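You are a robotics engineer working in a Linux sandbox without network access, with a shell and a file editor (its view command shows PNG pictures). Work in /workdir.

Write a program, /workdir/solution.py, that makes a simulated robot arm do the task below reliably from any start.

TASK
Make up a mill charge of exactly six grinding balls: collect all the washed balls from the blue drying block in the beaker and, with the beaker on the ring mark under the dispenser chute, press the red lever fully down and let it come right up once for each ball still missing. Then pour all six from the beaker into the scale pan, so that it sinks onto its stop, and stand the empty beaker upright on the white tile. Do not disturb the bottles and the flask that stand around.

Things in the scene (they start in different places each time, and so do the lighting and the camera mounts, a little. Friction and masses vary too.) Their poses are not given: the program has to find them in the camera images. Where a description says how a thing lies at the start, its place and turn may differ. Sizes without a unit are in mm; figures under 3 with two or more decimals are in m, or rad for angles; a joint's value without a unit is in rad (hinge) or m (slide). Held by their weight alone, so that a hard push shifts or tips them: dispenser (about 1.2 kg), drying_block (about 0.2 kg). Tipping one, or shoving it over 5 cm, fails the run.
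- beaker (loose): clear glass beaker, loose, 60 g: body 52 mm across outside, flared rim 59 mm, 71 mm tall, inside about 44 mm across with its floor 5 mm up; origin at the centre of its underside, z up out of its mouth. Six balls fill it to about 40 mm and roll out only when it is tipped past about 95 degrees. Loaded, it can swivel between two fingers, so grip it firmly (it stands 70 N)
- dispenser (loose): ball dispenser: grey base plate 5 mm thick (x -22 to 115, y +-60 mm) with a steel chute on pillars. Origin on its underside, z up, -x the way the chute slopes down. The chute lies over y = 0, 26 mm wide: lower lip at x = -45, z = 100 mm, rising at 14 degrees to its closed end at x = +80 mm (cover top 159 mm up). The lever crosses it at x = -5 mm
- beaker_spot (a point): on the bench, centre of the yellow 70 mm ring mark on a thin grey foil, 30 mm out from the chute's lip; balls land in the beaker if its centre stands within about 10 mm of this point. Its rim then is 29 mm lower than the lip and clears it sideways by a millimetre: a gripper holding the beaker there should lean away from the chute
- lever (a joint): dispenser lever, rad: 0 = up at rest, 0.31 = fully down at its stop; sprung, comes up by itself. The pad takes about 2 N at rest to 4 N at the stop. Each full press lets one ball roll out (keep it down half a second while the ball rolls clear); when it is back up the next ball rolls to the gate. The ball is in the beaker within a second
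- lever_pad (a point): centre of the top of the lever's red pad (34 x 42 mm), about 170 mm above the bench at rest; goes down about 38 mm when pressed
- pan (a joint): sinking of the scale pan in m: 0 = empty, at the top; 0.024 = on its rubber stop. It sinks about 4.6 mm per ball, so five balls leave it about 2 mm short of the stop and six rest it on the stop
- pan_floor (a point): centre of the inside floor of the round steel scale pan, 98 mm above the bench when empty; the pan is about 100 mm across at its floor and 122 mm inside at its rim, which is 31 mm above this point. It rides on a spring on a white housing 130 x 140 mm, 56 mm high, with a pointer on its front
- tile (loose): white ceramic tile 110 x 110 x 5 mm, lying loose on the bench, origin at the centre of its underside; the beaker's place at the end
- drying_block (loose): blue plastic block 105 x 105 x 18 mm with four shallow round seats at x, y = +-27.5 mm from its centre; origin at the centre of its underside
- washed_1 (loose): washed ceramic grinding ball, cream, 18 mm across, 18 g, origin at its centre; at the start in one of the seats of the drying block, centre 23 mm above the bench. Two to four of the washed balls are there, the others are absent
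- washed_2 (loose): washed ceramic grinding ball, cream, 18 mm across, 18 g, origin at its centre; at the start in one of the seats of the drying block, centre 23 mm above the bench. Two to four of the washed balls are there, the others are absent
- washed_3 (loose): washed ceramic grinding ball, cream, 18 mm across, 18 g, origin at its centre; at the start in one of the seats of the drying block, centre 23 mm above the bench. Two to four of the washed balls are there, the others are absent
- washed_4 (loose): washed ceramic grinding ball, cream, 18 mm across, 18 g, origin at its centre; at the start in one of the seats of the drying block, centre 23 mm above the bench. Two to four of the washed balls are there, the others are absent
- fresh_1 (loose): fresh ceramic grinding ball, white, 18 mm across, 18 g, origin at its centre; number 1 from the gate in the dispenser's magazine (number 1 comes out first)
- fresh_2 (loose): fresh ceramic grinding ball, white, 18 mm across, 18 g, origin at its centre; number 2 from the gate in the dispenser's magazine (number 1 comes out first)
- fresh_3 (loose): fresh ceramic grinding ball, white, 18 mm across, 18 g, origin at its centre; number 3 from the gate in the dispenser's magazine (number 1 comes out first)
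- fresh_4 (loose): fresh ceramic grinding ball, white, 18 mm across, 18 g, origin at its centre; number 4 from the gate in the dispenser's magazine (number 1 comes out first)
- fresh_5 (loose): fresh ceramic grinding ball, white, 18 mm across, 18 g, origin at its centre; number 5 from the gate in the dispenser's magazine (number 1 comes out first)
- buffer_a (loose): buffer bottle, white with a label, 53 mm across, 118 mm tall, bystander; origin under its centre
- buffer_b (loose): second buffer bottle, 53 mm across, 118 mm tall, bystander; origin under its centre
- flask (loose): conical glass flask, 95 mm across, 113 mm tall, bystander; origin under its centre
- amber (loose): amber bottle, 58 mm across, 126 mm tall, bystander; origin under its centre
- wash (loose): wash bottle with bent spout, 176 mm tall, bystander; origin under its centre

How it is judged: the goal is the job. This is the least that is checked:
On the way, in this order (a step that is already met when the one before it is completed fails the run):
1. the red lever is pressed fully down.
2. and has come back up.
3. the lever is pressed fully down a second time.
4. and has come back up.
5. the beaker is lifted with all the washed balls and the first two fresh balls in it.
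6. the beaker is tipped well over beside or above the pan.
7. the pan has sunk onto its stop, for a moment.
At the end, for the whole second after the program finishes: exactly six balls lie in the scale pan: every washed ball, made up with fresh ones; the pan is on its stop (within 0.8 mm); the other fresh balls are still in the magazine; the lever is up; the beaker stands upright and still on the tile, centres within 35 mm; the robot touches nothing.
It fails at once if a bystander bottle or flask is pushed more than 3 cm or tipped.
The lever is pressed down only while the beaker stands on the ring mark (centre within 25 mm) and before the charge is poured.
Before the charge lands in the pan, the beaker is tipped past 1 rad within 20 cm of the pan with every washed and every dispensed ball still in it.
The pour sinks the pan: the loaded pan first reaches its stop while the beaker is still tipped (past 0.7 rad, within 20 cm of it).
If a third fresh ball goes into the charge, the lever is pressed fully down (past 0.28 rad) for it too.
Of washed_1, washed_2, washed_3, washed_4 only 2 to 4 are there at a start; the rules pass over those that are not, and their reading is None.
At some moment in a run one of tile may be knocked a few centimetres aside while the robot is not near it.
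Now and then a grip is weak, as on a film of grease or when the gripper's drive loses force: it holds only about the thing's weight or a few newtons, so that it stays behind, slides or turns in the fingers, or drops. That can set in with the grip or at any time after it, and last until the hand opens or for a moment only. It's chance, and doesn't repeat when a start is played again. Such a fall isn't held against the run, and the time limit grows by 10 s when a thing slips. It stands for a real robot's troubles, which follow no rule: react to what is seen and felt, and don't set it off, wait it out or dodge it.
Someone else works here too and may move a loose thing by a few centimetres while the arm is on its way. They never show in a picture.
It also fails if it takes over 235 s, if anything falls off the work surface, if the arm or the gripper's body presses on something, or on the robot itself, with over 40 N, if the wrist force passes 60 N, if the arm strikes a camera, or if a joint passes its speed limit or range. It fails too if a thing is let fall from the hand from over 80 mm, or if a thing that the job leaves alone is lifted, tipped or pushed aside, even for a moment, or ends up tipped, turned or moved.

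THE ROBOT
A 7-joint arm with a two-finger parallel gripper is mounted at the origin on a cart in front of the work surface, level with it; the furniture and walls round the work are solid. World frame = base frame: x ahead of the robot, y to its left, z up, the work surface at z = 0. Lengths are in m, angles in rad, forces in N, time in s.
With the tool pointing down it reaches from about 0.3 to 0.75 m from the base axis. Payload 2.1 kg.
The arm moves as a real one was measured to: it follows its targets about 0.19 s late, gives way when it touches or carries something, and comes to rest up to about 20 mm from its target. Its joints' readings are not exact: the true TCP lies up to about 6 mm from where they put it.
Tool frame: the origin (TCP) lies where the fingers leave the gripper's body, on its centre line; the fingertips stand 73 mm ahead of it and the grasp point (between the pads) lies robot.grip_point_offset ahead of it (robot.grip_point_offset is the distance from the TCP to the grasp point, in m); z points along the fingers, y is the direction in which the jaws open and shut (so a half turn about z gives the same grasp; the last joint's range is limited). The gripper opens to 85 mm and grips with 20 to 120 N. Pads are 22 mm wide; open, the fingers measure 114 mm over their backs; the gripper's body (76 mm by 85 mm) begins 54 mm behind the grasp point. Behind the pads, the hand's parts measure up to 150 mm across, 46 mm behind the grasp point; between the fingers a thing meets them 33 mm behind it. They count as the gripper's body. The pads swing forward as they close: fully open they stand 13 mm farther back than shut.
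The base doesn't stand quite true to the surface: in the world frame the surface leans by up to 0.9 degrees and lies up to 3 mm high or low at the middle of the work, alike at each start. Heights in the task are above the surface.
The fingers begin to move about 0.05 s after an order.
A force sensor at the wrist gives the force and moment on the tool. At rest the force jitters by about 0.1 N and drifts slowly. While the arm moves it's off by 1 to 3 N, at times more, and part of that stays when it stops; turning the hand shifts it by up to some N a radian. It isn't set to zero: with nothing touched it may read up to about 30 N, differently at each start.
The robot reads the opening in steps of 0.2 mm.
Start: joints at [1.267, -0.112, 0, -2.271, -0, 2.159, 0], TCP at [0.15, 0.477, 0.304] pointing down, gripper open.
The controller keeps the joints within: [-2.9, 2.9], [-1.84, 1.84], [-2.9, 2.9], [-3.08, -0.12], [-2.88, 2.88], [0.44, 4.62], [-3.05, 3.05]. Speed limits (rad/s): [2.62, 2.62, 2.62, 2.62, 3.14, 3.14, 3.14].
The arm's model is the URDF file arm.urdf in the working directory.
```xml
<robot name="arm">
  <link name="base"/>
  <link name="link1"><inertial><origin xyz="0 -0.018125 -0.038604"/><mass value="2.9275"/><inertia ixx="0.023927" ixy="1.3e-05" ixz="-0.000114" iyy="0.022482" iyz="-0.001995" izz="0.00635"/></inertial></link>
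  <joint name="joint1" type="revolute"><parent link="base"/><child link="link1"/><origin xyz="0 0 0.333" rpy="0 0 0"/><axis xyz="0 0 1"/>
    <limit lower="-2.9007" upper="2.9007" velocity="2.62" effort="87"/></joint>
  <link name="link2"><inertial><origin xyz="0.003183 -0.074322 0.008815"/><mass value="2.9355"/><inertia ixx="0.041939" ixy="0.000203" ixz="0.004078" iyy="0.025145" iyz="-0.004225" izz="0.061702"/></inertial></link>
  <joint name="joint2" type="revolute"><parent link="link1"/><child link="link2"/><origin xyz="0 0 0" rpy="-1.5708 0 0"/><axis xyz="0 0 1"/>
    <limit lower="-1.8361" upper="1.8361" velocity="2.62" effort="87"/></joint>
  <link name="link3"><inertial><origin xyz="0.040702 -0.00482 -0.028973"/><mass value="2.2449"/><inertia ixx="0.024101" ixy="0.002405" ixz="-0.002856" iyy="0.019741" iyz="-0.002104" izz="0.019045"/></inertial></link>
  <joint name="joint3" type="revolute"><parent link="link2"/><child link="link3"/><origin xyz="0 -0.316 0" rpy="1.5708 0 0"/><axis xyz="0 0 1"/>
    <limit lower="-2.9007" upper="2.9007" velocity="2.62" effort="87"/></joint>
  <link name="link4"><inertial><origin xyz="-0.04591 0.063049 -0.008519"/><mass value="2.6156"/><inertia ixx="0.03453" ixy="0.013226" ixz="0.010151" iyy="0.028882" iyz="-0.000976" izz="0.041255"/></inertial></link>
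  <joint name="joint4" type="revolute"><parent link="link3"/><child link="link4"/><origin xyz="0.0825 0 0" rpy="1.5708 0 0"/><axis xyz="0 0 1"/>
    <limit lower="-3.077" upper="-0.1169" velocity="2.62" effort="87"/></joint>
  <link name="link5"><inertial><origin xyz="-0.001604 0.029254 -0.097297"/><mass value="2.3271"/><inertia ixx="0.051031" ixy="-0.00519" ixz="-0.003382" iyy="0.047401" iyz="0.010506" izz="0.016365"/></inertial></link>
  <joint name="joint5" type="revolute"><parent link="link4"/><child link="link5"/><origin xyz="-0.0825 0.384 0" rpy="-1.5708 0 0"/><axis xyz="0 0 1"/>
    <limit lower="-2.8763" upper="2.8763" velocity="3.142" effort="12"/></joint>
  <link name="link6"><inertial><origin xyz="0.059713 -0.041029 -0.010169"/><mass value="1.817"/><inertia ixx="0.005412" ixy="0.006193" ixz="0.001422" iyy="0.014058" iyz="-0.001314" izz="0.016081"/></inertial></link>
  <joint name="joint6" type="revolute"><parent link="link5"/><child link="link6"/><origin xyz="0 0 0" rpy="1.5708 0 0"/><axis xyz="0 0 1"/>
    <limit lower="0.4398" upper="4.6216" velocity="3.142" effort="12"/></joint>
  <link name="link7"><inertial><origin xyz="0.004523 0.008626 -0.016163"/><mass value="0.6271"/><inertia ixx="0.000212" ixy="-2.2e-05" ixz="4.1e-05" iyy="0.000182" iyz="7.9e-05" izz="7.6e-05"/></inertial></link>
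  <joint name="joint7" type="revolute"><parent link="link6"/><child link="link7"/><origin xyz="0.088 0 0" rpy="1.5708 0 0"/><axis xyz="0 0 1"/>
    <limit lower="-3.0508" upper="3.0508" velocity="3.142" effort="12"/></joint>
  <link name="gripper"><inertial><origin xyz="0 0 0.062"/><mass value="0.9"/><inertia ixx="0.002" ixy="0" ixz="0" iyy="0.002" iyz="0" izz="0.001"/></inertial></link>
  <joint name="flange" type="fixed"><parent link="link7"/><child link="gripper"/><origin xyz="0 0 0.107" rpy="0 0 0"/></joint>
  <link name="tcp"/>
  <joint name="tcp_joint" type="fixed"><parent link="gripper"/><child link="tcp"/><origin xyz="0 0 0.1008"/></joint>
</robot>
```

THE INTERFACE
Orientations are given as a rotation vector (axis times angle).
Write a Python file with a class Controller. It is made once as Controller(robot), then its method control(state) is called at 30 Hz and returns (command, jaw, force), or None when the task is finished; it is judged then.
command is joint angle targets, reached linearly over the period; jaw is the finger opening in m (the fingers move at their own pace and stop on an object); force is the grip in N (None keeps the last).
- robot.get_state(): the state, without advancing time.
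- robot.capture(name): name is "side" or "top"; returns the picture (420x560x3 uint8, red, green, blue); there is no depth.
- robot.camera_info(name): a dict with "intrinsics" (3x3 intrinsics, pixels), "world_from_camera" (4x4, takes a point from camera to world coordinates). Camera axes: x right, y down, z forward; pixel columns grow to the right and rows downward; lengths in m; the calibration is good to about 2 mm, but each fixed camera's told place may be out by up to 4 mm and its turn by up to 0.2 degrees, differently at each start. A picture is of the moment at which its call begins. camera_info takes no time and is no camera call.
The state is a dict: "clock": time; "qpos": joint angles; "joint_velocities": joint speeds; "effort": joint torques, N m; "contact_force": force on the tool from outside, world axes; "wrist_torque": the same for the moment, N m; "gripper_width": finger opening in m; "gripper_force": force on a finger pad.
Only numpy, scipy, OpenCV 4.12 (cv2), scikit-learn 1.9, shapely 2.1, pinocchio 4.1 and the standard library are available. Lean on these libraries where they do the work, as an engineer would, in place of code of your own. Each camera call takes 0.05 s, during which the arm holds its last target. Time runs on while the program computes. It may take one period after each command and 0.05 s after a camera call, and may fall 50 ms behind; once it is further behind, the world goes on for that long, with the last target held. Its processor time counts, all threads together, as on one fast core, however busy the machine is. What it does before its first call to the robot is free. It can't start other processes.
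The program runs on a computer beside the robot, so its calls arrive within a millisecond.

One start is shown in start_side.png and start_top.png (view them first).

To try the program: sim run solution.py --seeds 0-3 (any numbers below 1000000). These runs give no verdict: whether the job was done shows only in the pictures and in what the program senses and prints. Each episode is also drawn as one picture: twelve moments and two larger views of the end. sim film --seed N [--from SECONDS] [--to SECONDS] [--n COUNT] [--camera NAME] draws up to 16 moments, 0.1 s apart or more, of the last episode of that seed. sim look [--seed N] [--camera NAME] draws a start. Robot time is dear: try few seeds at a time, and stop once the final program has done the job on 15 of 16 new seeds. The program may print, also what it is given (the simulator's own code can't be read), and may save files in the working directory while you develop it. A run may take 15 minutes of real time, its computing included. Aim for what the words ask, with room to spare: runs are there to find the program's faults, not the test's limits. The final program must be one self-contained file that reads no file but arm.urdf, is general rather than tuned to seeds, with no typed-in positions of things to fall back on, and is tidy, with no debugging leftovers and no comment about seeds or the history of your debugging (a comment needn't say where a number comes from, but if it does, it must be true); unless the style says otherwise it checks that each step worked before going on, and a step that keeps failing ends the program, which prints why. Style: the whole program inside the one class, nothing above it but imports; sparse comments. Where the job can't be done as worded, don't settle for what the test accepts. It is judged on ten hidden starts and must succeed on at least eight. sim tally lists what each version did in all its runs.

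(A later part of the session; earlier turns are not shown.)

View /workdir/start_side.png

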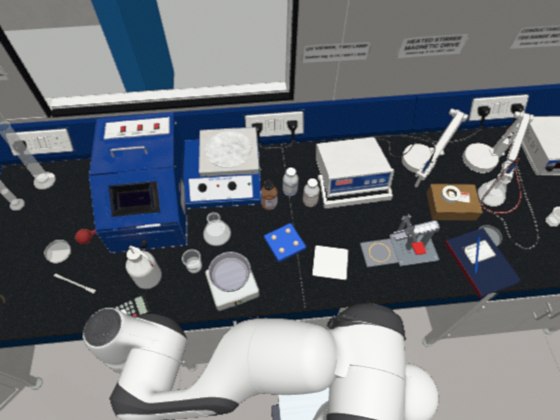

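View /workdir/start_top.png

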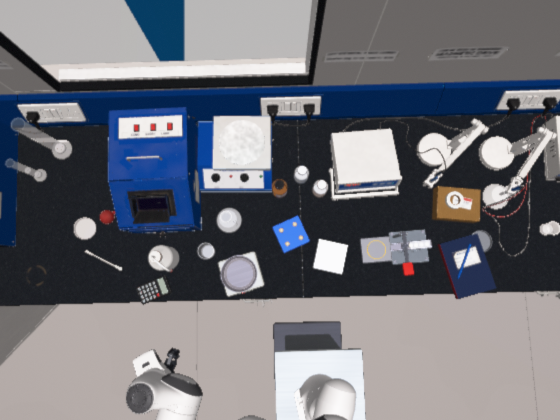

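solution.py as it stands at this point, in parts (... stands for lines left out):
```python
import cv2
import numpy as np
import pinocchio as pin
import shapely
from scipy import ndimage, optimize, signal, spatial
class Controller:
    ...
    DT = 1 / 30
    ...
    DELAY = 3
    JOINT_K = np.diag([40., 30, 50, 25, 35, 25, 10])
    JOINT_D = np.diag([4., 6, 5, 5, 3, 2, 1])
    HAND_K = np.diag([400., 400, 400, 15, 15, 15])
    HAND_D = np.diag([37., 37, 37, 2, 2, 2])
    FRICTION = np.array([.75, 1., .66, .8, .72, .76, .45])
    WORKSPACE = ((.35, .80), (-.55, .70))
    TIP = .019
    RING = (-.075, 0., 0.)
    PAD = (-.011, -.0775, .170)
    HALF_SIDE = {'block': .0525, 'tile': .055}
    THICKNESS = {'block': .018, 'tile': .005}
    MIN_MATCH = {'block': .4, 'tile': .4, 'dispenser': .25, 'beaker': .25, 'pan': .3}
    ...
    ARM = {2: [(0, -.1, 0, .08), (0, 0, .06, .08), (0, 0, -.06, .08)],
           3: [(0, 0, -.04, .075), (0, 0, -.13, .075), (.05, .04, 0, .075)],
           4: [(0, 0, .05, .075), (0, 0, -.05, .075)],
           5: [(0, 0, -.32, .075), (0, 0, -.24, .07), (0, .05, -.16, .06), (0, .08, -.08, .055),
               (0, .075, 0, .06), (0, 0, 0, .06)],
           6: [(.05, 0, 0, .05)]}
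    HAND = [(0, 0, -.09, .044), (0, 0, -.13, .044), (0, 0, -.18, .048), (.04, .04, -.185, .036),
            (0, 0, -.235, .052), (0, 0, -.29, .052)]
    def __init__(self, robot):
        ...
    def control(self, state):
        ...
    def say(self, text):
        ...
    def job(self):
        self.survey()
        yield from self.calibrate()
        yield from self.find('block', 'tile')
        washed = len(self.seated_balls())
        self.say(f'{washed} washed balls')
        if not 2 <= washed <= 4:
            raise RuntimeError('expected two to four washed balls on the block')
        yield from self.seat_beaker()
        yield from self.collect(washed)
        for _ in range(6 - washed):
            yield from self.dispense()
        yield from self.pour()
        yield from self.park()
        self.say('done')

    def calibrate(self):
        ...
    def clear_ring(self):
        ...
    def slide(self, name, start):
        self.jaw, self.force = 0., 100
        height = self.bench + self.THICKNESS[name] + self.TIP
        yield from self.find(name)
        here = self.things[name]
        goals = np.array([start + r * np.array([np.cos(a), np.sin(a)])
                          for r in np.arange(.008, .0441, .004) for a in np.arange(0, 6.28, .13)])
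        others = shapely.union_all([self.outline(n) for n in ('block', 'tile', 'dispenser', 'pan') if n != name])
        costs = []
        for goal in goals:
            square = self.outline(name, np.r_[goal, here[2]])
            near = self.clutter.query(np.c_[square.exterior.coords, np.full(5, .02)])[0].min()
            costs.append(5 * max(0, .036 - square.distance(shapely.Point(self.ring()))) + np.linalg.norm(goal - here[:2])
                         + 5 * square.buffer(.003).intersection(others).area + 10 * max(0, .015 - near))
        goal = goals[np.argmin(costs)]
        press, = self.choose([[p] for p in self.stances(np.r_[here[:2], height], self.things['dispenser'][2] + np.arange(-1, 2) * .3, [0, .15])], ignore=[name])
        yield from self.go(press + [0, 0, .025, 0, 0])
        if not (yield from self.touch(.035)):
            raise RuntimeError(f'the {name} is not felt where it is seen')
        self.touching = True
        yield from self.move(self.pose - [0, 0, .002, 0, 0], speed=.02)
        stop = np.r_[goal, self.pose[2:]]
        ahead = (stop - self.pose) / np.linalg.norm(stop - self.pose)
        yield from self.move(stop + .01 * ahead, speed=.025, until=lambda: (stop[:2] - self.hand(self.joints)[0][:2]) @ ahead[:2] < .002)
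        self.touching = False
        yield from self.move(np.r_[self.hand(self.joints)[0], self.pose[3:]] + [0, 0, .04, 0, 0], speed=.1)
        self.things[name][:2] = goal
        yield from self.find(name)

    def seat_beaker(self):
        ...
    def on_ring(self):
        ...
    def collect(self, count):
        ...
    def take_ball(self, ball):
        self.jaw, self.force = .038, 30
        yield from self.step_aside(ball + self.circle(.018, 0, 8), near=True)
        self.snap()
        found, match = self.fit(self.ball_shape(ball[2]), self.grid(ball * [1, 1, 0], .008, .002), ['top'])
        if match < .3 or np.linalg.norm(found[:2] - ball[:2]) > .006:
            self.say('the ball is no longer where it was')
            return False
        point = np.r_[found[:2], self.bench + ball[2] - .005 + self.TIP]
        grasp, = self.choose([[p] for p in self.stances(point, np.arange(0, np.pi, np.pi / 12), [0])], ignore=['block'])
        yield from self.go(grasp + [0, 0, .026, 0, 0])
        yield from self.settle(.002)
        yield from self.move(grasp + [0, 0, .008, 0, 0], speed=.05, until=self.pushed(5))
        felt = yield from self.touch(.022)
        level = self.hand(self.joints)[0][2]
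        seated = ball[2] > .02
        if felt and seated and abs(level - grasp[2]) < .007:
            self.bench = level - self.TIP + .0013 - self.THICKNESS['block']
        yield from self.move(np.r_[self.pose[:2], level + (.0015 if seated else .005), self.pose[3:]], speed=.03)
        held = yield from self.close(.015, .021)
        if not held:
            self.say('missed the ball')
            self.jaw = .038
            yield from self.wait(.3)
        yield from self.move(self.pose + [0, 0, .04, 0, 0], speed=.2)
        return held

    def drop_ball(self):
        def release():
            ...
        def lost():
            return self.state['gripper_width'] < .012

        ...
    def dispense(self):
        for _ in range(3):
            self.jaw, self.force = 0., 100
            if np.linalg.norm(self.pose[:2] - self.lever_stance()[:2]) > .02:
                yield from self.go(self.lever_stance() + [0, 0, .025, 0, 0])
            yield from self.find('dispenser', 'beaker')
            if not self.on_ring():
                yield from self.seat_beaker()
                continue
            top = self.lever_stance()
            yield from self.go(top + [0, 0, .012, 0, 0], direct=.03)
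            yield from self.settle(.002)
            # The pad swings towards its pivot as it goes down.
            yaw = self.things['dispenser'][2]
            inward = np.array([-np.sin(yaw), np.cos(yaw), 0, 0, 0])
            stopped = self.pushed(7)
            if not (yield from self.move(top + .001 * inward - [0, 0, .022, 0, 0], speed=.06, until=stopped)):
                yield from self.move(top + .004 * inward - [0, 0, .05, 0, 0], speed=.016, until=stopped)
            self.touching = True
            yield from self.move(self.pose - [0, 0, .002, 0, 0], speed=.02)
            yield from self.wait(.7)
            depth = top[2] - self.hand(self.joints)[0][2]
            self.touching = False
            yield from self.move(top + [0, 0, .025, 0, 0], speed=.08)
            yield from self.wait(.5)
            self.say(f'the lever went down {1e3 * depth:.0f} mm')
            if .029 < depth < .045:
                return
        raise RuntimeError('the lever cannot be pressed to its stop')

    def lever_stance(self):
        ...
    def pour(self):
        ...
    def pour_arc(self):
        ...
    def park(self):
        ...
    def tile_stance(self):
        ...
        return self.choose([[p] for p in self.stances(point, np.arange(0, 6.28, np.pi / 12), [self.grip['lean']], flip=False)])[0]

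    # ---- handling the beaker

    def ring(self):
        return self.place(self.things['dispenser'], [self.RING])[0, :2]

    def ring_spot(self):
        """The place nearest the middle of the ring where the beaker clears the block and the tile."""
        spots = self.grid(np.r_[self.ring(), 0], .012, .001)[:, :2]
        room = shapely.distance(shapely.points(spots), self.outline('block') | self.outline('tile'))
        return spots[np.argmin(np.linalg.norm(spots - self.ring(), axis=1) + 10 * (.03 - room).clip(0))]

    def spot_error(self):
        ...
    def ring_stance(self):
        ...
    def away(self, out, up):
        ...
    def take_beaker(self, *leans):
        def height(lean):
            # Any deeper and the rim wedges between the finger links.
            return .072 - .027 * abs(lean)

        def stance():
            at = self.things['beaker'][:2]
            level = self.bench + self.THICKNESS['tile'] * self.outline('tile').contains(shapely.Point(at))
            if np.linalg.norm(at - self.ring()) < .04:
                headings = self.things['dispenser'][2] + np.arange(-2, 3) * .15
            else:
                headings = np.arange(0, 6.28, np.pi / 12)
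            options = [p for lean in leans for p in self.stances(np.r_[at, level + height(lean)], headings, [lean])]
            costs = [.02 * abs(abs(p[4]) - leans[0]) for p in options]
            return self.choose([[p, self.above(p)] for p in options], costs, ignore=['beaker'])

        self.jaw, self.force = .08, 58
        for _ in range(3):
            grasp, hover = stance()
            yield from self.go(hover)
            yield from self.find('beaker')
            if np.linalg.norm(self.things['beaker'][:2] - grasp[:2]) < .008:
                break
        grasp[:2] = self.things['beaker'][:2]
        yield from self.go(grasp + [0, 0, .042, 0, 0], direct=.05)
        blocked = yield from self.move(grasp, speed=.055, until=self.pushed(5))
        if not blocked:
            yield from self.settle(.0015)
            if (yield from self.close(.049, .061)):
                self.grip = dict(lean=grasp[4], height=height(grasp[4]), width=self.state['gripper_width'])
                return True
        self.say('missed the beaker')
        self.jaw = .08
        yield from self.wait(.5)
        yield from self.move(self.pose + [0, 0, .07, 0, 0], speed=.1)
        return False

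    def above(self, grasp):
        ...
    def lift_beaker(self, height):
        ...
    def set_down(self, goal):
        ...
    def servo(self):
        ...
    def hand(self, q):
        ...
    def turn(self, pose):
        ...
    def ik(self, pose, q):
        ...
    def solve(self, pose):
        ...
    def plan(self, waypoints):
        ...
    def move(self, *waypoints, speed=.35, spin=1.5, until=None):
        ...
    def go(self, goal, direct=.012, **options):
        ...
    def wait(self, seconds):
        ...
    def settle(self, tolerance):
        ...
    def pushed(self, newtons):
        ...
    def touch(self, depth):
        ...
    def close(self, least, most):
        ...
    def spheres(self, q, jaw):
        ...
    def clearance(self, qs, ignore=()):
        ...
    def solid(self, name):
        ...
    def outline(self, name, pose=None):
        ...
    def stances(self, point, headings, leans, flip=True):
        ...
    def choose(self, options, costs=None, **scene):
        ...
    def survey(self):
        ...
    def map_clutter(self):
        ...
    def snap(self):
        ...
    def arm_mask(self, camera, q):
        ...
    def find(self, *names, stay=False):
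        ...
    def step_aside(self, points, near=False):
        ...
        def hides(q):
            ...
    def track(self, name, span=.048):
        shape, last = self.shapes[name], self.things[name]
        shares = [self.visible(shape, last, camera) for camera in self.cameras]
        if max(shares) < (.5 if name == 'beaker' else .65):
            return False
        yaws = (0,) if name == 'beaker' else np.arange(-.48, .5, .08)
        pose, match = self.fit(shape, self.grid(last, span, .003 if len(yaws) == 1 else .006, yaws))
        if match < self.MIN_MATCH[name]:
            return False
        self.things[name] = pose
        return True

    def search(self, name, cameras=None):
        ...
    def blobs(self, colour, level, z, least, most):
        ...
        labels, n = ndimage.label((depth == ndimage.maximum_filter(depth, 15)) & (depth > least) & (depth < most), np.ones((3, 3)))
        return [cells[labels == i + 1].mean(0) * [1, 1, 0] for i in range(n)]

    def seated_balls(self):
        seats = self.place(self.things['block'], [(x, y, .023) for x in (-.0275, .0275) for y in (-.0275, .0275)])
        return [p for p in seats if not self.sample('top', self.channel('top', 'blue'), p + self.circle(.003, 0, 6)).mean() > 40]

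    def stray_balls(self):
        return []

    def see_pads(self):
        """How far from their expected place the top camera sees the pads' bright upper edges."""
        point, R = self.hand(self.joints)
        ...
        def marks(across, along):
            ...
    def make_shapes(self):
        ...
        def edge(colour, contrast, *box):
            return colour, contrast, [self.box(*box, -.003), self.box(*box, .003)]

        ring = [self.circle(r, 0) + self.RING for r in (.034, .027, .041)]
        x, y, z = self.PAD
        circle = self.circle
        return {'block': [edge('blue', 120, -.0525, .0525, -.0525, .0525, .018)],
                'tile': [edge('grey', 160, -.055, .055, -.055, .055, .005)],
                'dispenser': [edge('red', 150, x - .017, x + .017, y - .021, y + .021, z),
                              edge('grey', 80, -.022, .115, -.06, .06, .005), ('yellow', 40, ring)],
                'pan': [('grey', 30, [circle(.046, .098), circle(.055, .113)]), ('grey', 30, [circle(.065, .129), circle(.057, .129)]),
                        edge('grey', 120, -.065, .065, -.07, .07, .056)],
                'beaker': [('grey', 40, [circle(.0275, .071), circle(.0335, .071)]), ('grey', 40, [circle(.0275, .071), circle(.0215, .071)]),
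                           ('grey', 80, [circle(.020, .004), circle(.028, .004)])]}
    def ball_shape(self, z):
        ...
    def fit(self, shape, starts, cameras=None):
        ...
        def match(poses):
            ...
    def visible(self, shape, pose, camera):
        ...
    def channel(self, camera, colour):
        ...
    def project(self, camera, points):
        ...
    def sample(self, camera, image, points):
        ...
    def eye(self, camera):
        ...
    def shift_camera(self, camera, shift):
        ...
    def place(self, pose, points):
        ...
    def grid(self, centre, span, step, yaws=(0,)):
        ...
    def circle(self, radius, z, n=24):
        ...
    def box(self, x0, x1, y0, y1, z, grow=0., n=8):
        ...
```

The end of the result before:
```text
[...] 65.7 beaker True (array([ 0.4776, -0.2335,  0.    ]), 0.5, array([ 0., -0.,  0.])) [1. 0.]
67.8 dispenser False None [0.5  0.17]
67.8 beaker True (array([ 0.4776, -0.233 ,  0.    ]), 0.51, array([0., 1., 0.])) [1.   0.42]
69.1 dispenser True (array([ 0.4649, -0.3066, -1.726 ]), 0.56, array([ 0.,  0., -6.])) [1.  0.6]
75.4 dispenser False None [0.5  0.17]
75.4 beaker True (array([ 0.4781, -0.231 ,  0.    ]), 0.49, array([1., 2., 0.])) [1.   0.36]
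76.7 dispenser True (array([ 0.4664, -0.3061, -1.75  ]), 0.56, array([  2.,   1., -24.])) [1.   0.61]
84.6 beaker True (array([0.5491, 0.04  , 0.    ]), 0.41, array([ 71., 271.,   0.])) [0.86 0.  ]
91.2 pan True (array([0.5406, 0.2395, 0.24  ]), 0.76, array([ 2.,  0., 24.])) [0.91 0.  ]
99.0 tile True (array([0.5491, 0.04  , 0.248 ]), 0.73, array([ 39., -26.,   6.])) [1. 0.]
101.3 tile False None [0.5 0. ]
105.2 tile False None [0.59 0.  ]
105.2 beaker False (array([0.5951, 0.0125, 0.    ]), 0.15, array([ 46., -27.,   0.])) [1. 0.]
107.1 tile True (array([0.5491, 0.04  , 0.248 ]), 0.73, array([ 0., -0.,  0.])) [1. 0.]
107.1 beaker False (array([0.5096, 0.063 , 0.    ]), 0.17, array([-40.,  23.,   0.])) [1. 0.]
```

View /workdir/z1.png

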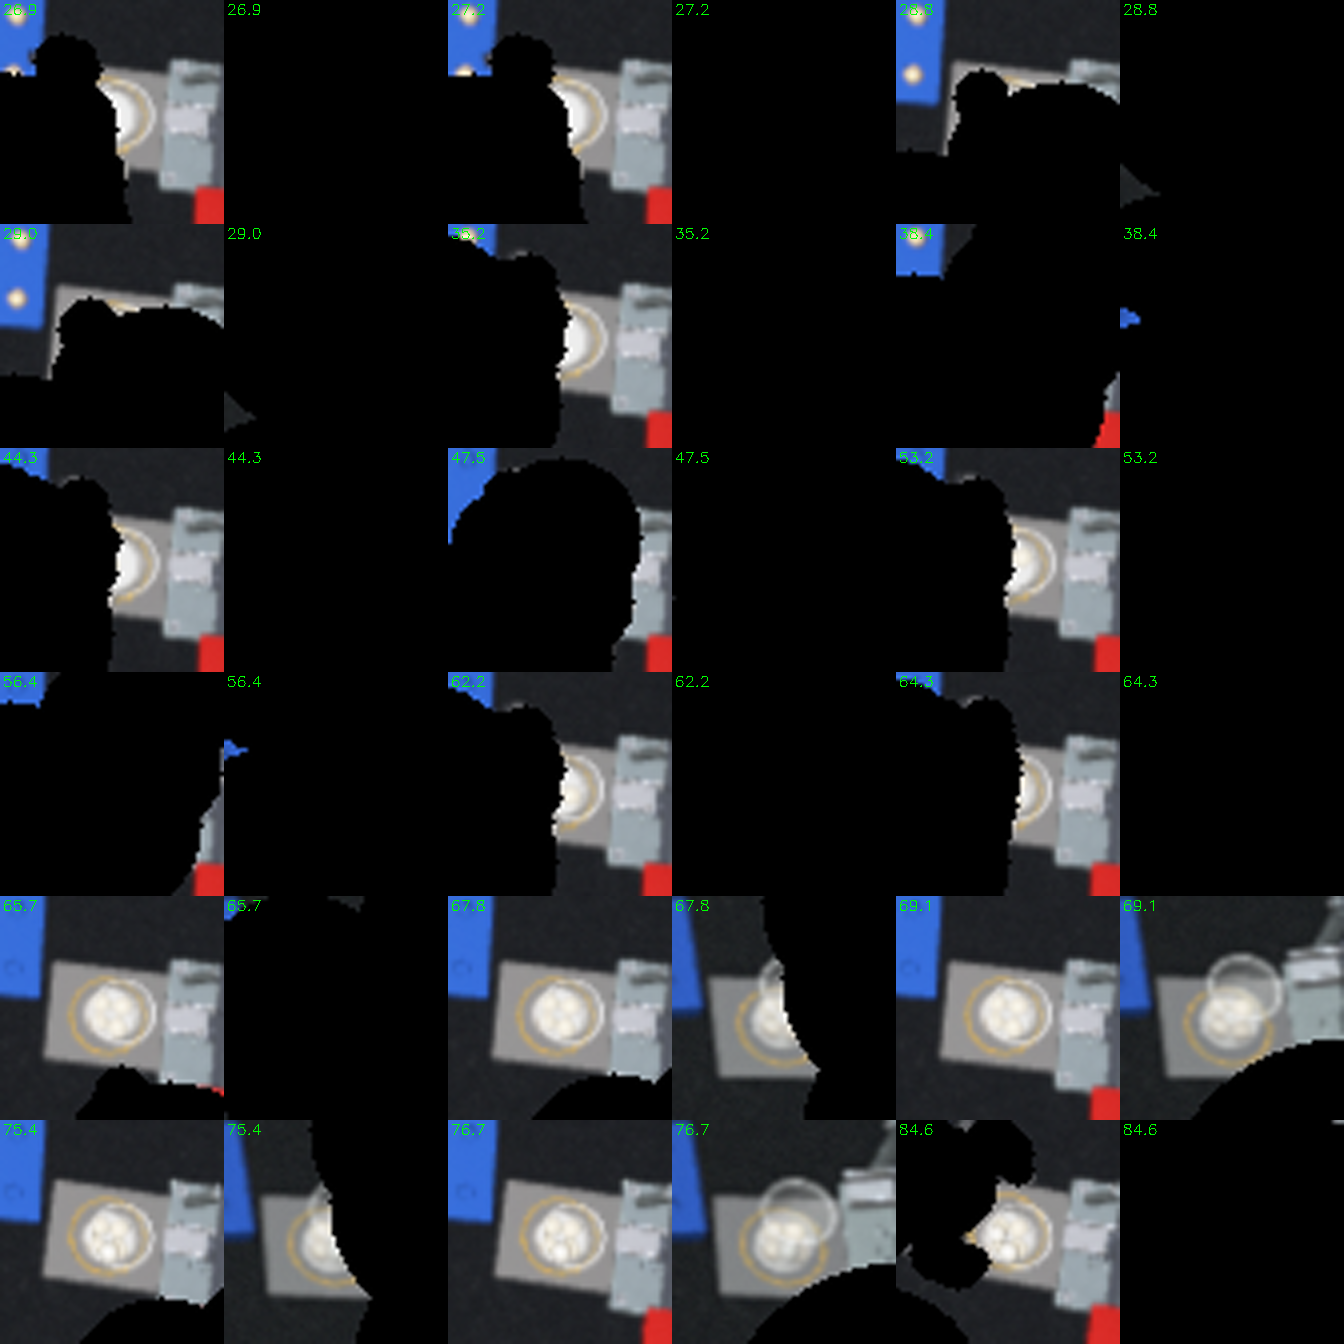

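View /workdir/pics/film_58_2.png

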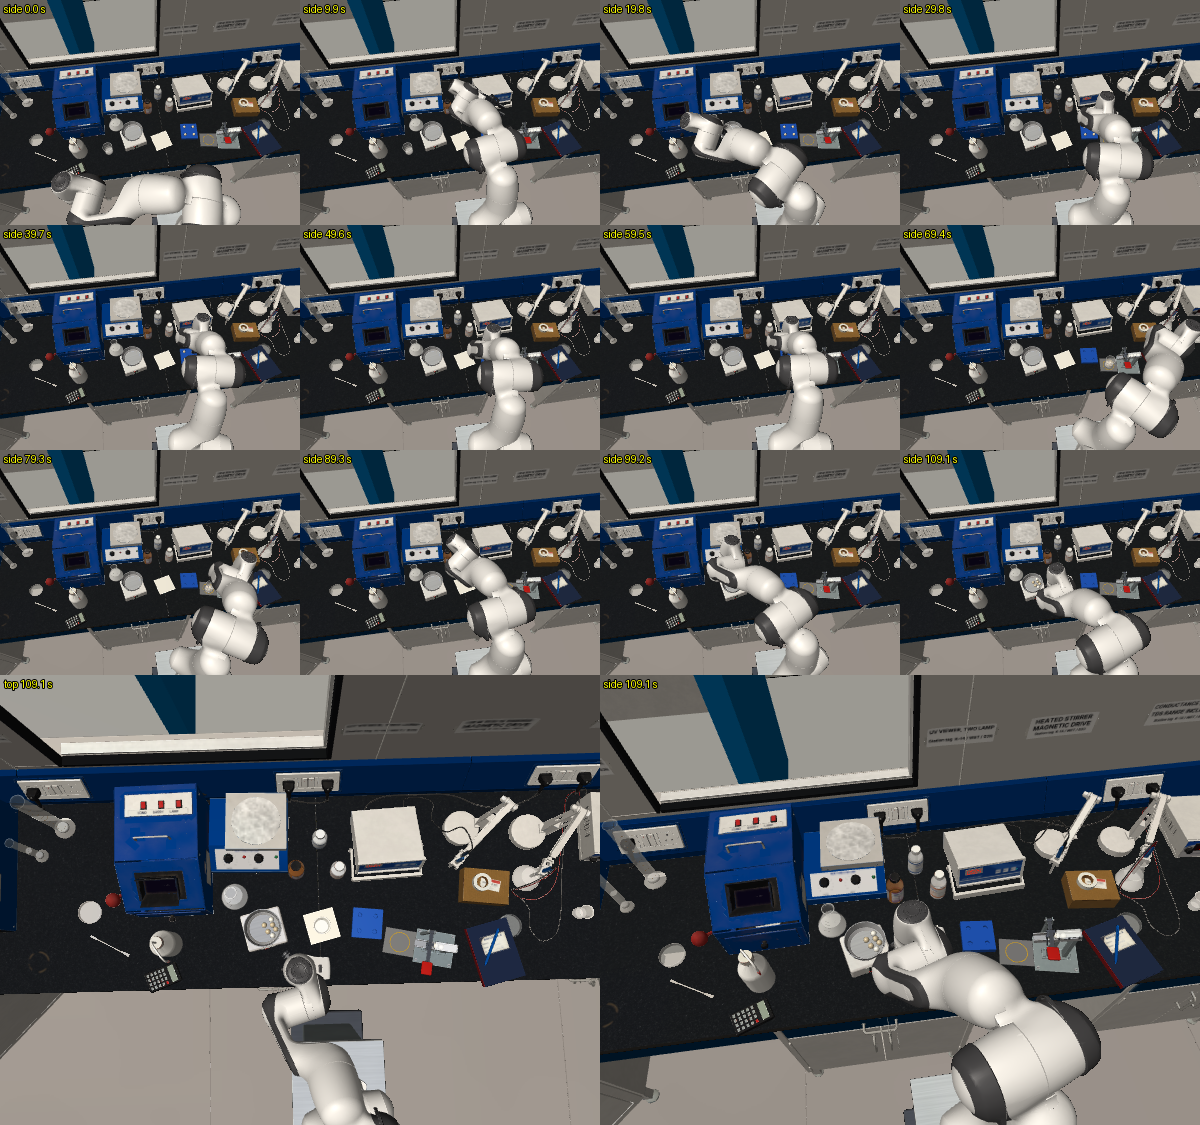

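```bash
cd /workdir; N=tile python ins.py 0.45002 86 199; cp z1.png z2.png; N=pan python ins.py 0.45002 86 199; python -c "
import cv2,numpy as np
cv2.imwrite('z1.png',np.vstack([cv2.imread('z2.png'),cv2.imread('z1.png')]))";python ins.py 0.45002 70 100 >/dev/null; cp z0.png z3.png;  N=pan python ins.py 0.45002 86 199; python -c "
import cv2,numpy as np
cv2.imwrite('z1.png',np.vstack([cv2.imread('z2.png'),cv2.imread('z1.png')]))"
```

View /workdir/z1.png

View /workdir/z3.png

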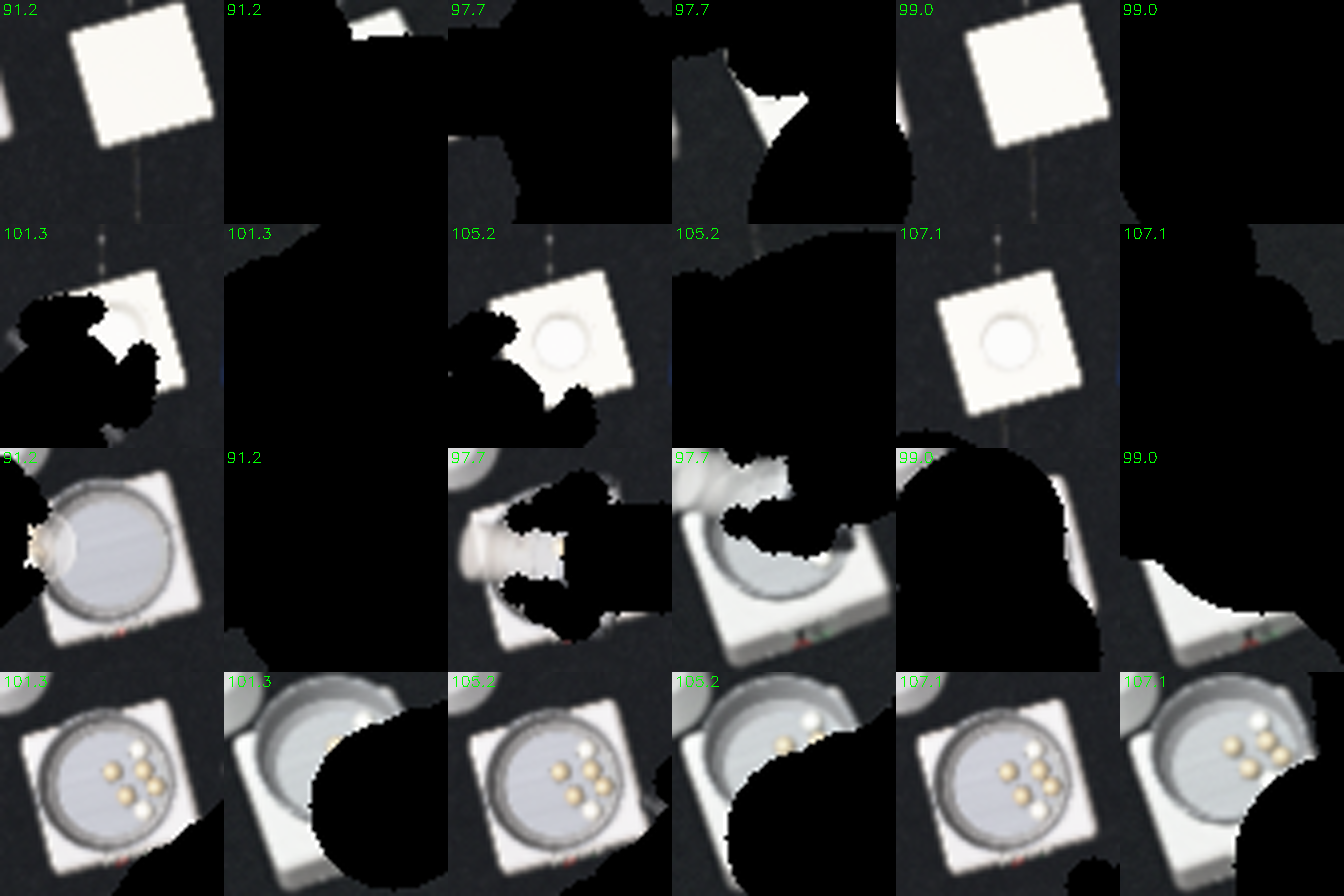

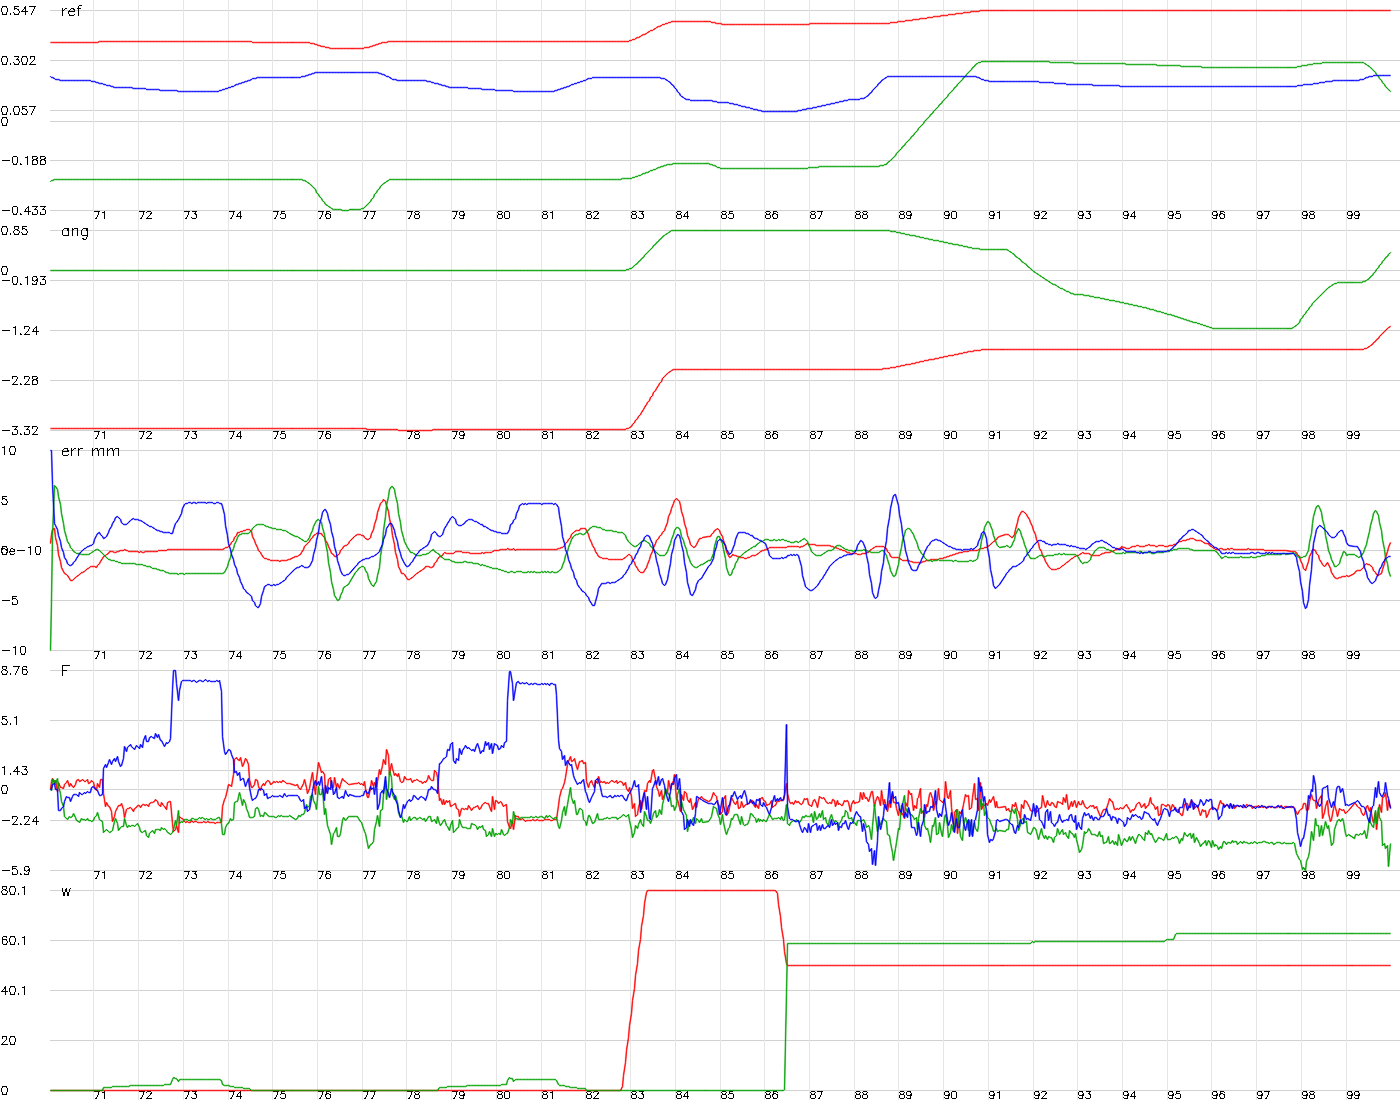

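```bash
cd /workdir; cat > ed.py <<'E'
s=open('solution.py').read()
def R(a,b):
    global s
    assert s.count(a)>=1,a
    s=s.replace(a,b)
def B(a,b,new):
    global s
    i=s.index(a);j=s.index(b,i);s=s[:i]+new+s[j:]
def W(): open('solution.py','w').write(s)
E
python - <<'E'
from ed import *
R("if max(shares) < (.5 if name == 'beaker' else .65):","if max(shares) < .45:")
R("        shape, last = self.shapes[name], self.things[name]\n","        last = self.things[name]\n        shape = self.shapes['beaker on white' if name == 'beaker' and self.on_tile(last) else name]\n")
R("self.outline('tile').contains(shapely.Point(at))","self.on_tile(at)")
R("    def ring_spot","    def on_tile(self, at):\n        return self.outline('tile').buffer(-.015).contains(shapely.Point(at[:2]))\n\n    def ring_spot")
R("[circle(.020, .004), circle(.028, .004)])]}","[circle(.020, .004), circle(.028, .004)])],\n                'beaker on white': [('grey', 8, [circle(r, .076), circle(.0275, .076)]) for r in (.0215, .0335)]}")
R("self.force = .08, 58","self.force = .08, 54")
R("self.close(.015, .021)","self.close(.012, .021)");R("['gripper_width'] < .012","['gripper_width'] < .01");R("self.close(.049, .061)","self.close(.047, .06)")
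B("            # The pad swings","            self.touching = True","""            # Easing outwards offsets the sideways push of the sloping pad on the dispenser.
            yaw = self.things['dispenser'][2]
            outward = np.array([np.sin(yaw), -np.cos(yaw), 0, 0, 0])
            stopped = self.pushed(6.5)
            if not (yield from self.move(top + .003 * outward - [0, 0, .024, 0, 0], speed=.05, until=stopped)):
                yield from self.move(top + .003 * outward - [0, 0, .05, 0, 0], speed=.014, until=stopped)
""")
R("self.move(self.pose - [0, 0, .002, 0, 0], speed=.02)\n            yield from self.wait(.7)","self.move(self.pose - [0, 0, .001, 0, 0], speed=.02)\n            yield from self.wait(.7)")
R("        self.say('done')\n","        yield from self.step_aside(self.place(self.things['pan'], self.circle(.06, .1)))\n        self.snap()\n        self.say(f'done: {self.balls_in_pan()} balls in the pan')\n")
R("    def stray_balls","""    def balls_in_pan(self):
        spots = self.grid(self.things['pan'] * [1, 1, 0], .05, .001)
        spots = spots[np.linalg.norm(spots[:, :2] - self.things['pan'][:2], axis=1) < .046]
        red = self.images['top'][..., 0]
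        core, edge = (self.sample('top', red, self.place(spots, self.circle(r, .085, 12))) for r in (.002, .009))
        shine = core.mean(1) - np.quantile(edge, .75, axis=1)
        found = []
        while shine.max() > 5:
            best = np.argmax(shine)
            found.append(int(shine[best]))
            shine[np.linalg.norm(spots - spots[best], axis=1) < .013] = 0
        return found

    def stray_balls""")
W()
E
python mkdev.py; sim run dev.py --seeds 3-6
```

```text
seed 3: ran (106.4 s, 1.7 s of it while the program computed)
  peaks (forces smoothed over 0.04 s; joint_speed as a share of its limit): {'wrist_N': 8.72, 'joint_speed': 0.63}; upsets: ['beaker was moved 25 mm at 2.5 s', 'tile knocked at 36.2 s']
  printed:
      9.4 s  calibrated to 0.4 mm: [-0.1  4.3 -0.3 -3.4 24.4  7.   0.   0.4 -4.2]
      9.9 s  4 washed balls
     24.8 s  the beaker is 4 mm from the middle of the ring
     63.3 s  the ball is no longer where it was
     65.6 s  the ball is no longer where it was
     69.0 s  the beaker is 4 mm from the middle of the ring
     74.2 s  the lever went down 37 mm
     74.3 s  the beaker is 3 mm from the middle of the ring
     79.5 s  the lever went down 37 mm
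    104.7 s  the beaker is 10 mm from the middle of the tile
    105.0 s  done: [39, 36, 30, 26, 24, 24, 7, 7, 5] balls in the pan
    key 0.46547
seed 4: ran (107.17 s, 1.51 s of it while the program computed)
  peaks (forces smoothed over 0.04 s; joint_speed as a share of its limit): {'wrist_N': 8.65, 'joint_speed': 0.63}
  printed:
      9.2 s  calibrated to 0.6 mm: [-2.3  4.7 -0.9 -6.1 24.2  9.1  0.  -2.3  4.8]
      9.6 s  4 washed balls
      9.6 s  sliding the block off the ring mark
     30.1 s  the beaker is 2 mm from the middle of the ring
     72.3 s  the beaker is 1 mm from the middle of the ring
     77.7 s  the lever went down 36 mm
     77.8 s  the beaker is 8 mm from the middle of the ring
     82.9 s  the lever went down 36 mm
    105.5 s  the beaker is 10 mm from the middle of the tile
    105.7 s  done: [56, 55, 53, 51, 47, 46] balls in the pan
    key 0.46679
seed 5: ran (106.91 s, 1.84 s of it while the program computed)
  peaks (forces smoothed over 0.04 s; joint_speed as a share of its limit): {'wrist_N': 8.69, 'joint_speed': 0.63}; upsets: ['tile knocked at 43.8 s']
  printed:
     10.1 s  calibrated to 0.4 mm: [-2.3  5.2 -1.  -3.9 24.3  4.6  0.   1.2  1.9]
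     10.5 s  3 washed balls
     24.2 s  the beaker is 4 mm from the middle of the ring
     55.0 s  the beaker is 5 mm from the middle of the ring
     60.1 s  the lever went down 36 mm
     60.2 s  the beaker is 7 mm from the middle of the ring
     65.3 s  the lever went down 36 mm
     65.5 s  the beaker is 13 mm from the middle of the ring
     73.8 s  the beaker is 1 mm from the middle of the ring
     76.4 s  the beaker is 2 mm from the middle of the ring
     81.5 s  the lever went down 36 mm
    105.2 s  the beaker is 8 mm from the middle of the tile
    105.4 s  done: [55, 54, 47, 46, 46, 39] balls in the pan
    key 0.43974
seed 6: ran (143.23 s, 2.67 s of it while the program computed)
  peaks (forces smoothed over 0.04 s; joint_speed as a share of its limit): {'wrist_N': 35.32, 'joint_speed': 0.62}; upsets: ['tile knocked at 7.2 s']
  printed:
      9.4 s  calibrated to 0.5 mm: [ 0.4  3.6  2.2 -0.7 23.9  5.2 -0.   0.3 -2.8]
     11.5 s  2 washed balls
     25.1 s  the beaker is 3 mm from the middle of the ring
     46.1 s  the beaker is 3 mm from the middle of the ring
     51.2 s  the lever went down 36 mm
     51.4 s  the beaker is 2 mm from the middle of the ring
     56.6 s  the lever went down 37 mm
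     56.7 s  the beaker is 9 mm from the middle of the ring
     64.5 s  the beaker is 0 mm from the middle of the ring
     67.4 s  the beaker is 1 mm from the middle of the ring
     72.5 s  the lever went down 36 mm
     72.7 s  the beaker is 9 mm from the middle of the ring
     80.3 s  the beaker is 1 mm from the middle of the ring
     82.5 s  the beaker is 1 mm from the middle of the ring
     87.6 s  the lever went down 37 mm
    111.6 s  the beaker is 321 mm from the middle of the tile
    118.9 s  missed the beaker
    122.5 s  the beaker is 322 mm from the middle of the tile
    128.5 s  missed the beaker
    132.1 s  the beaker is 322 mm from the middle of the tile
    138.1 s  missed the beaker
    141.7 s  the beaker is 322 mm from the middle of the tile
    141.7 s  giving up: the beaker does not stay on the tile
    key 0.44849
seed 3 drawn, picture: /workdir/pics/film_62_3.png
seed 4 drawn, picture: /workdir/pics/film_62_4.png
seed 5 drawn, picture: /workdir/pics/film_62_5.png
seed 6 drawn, picture: /workdir/pics/film_62_6.png
4 run
```

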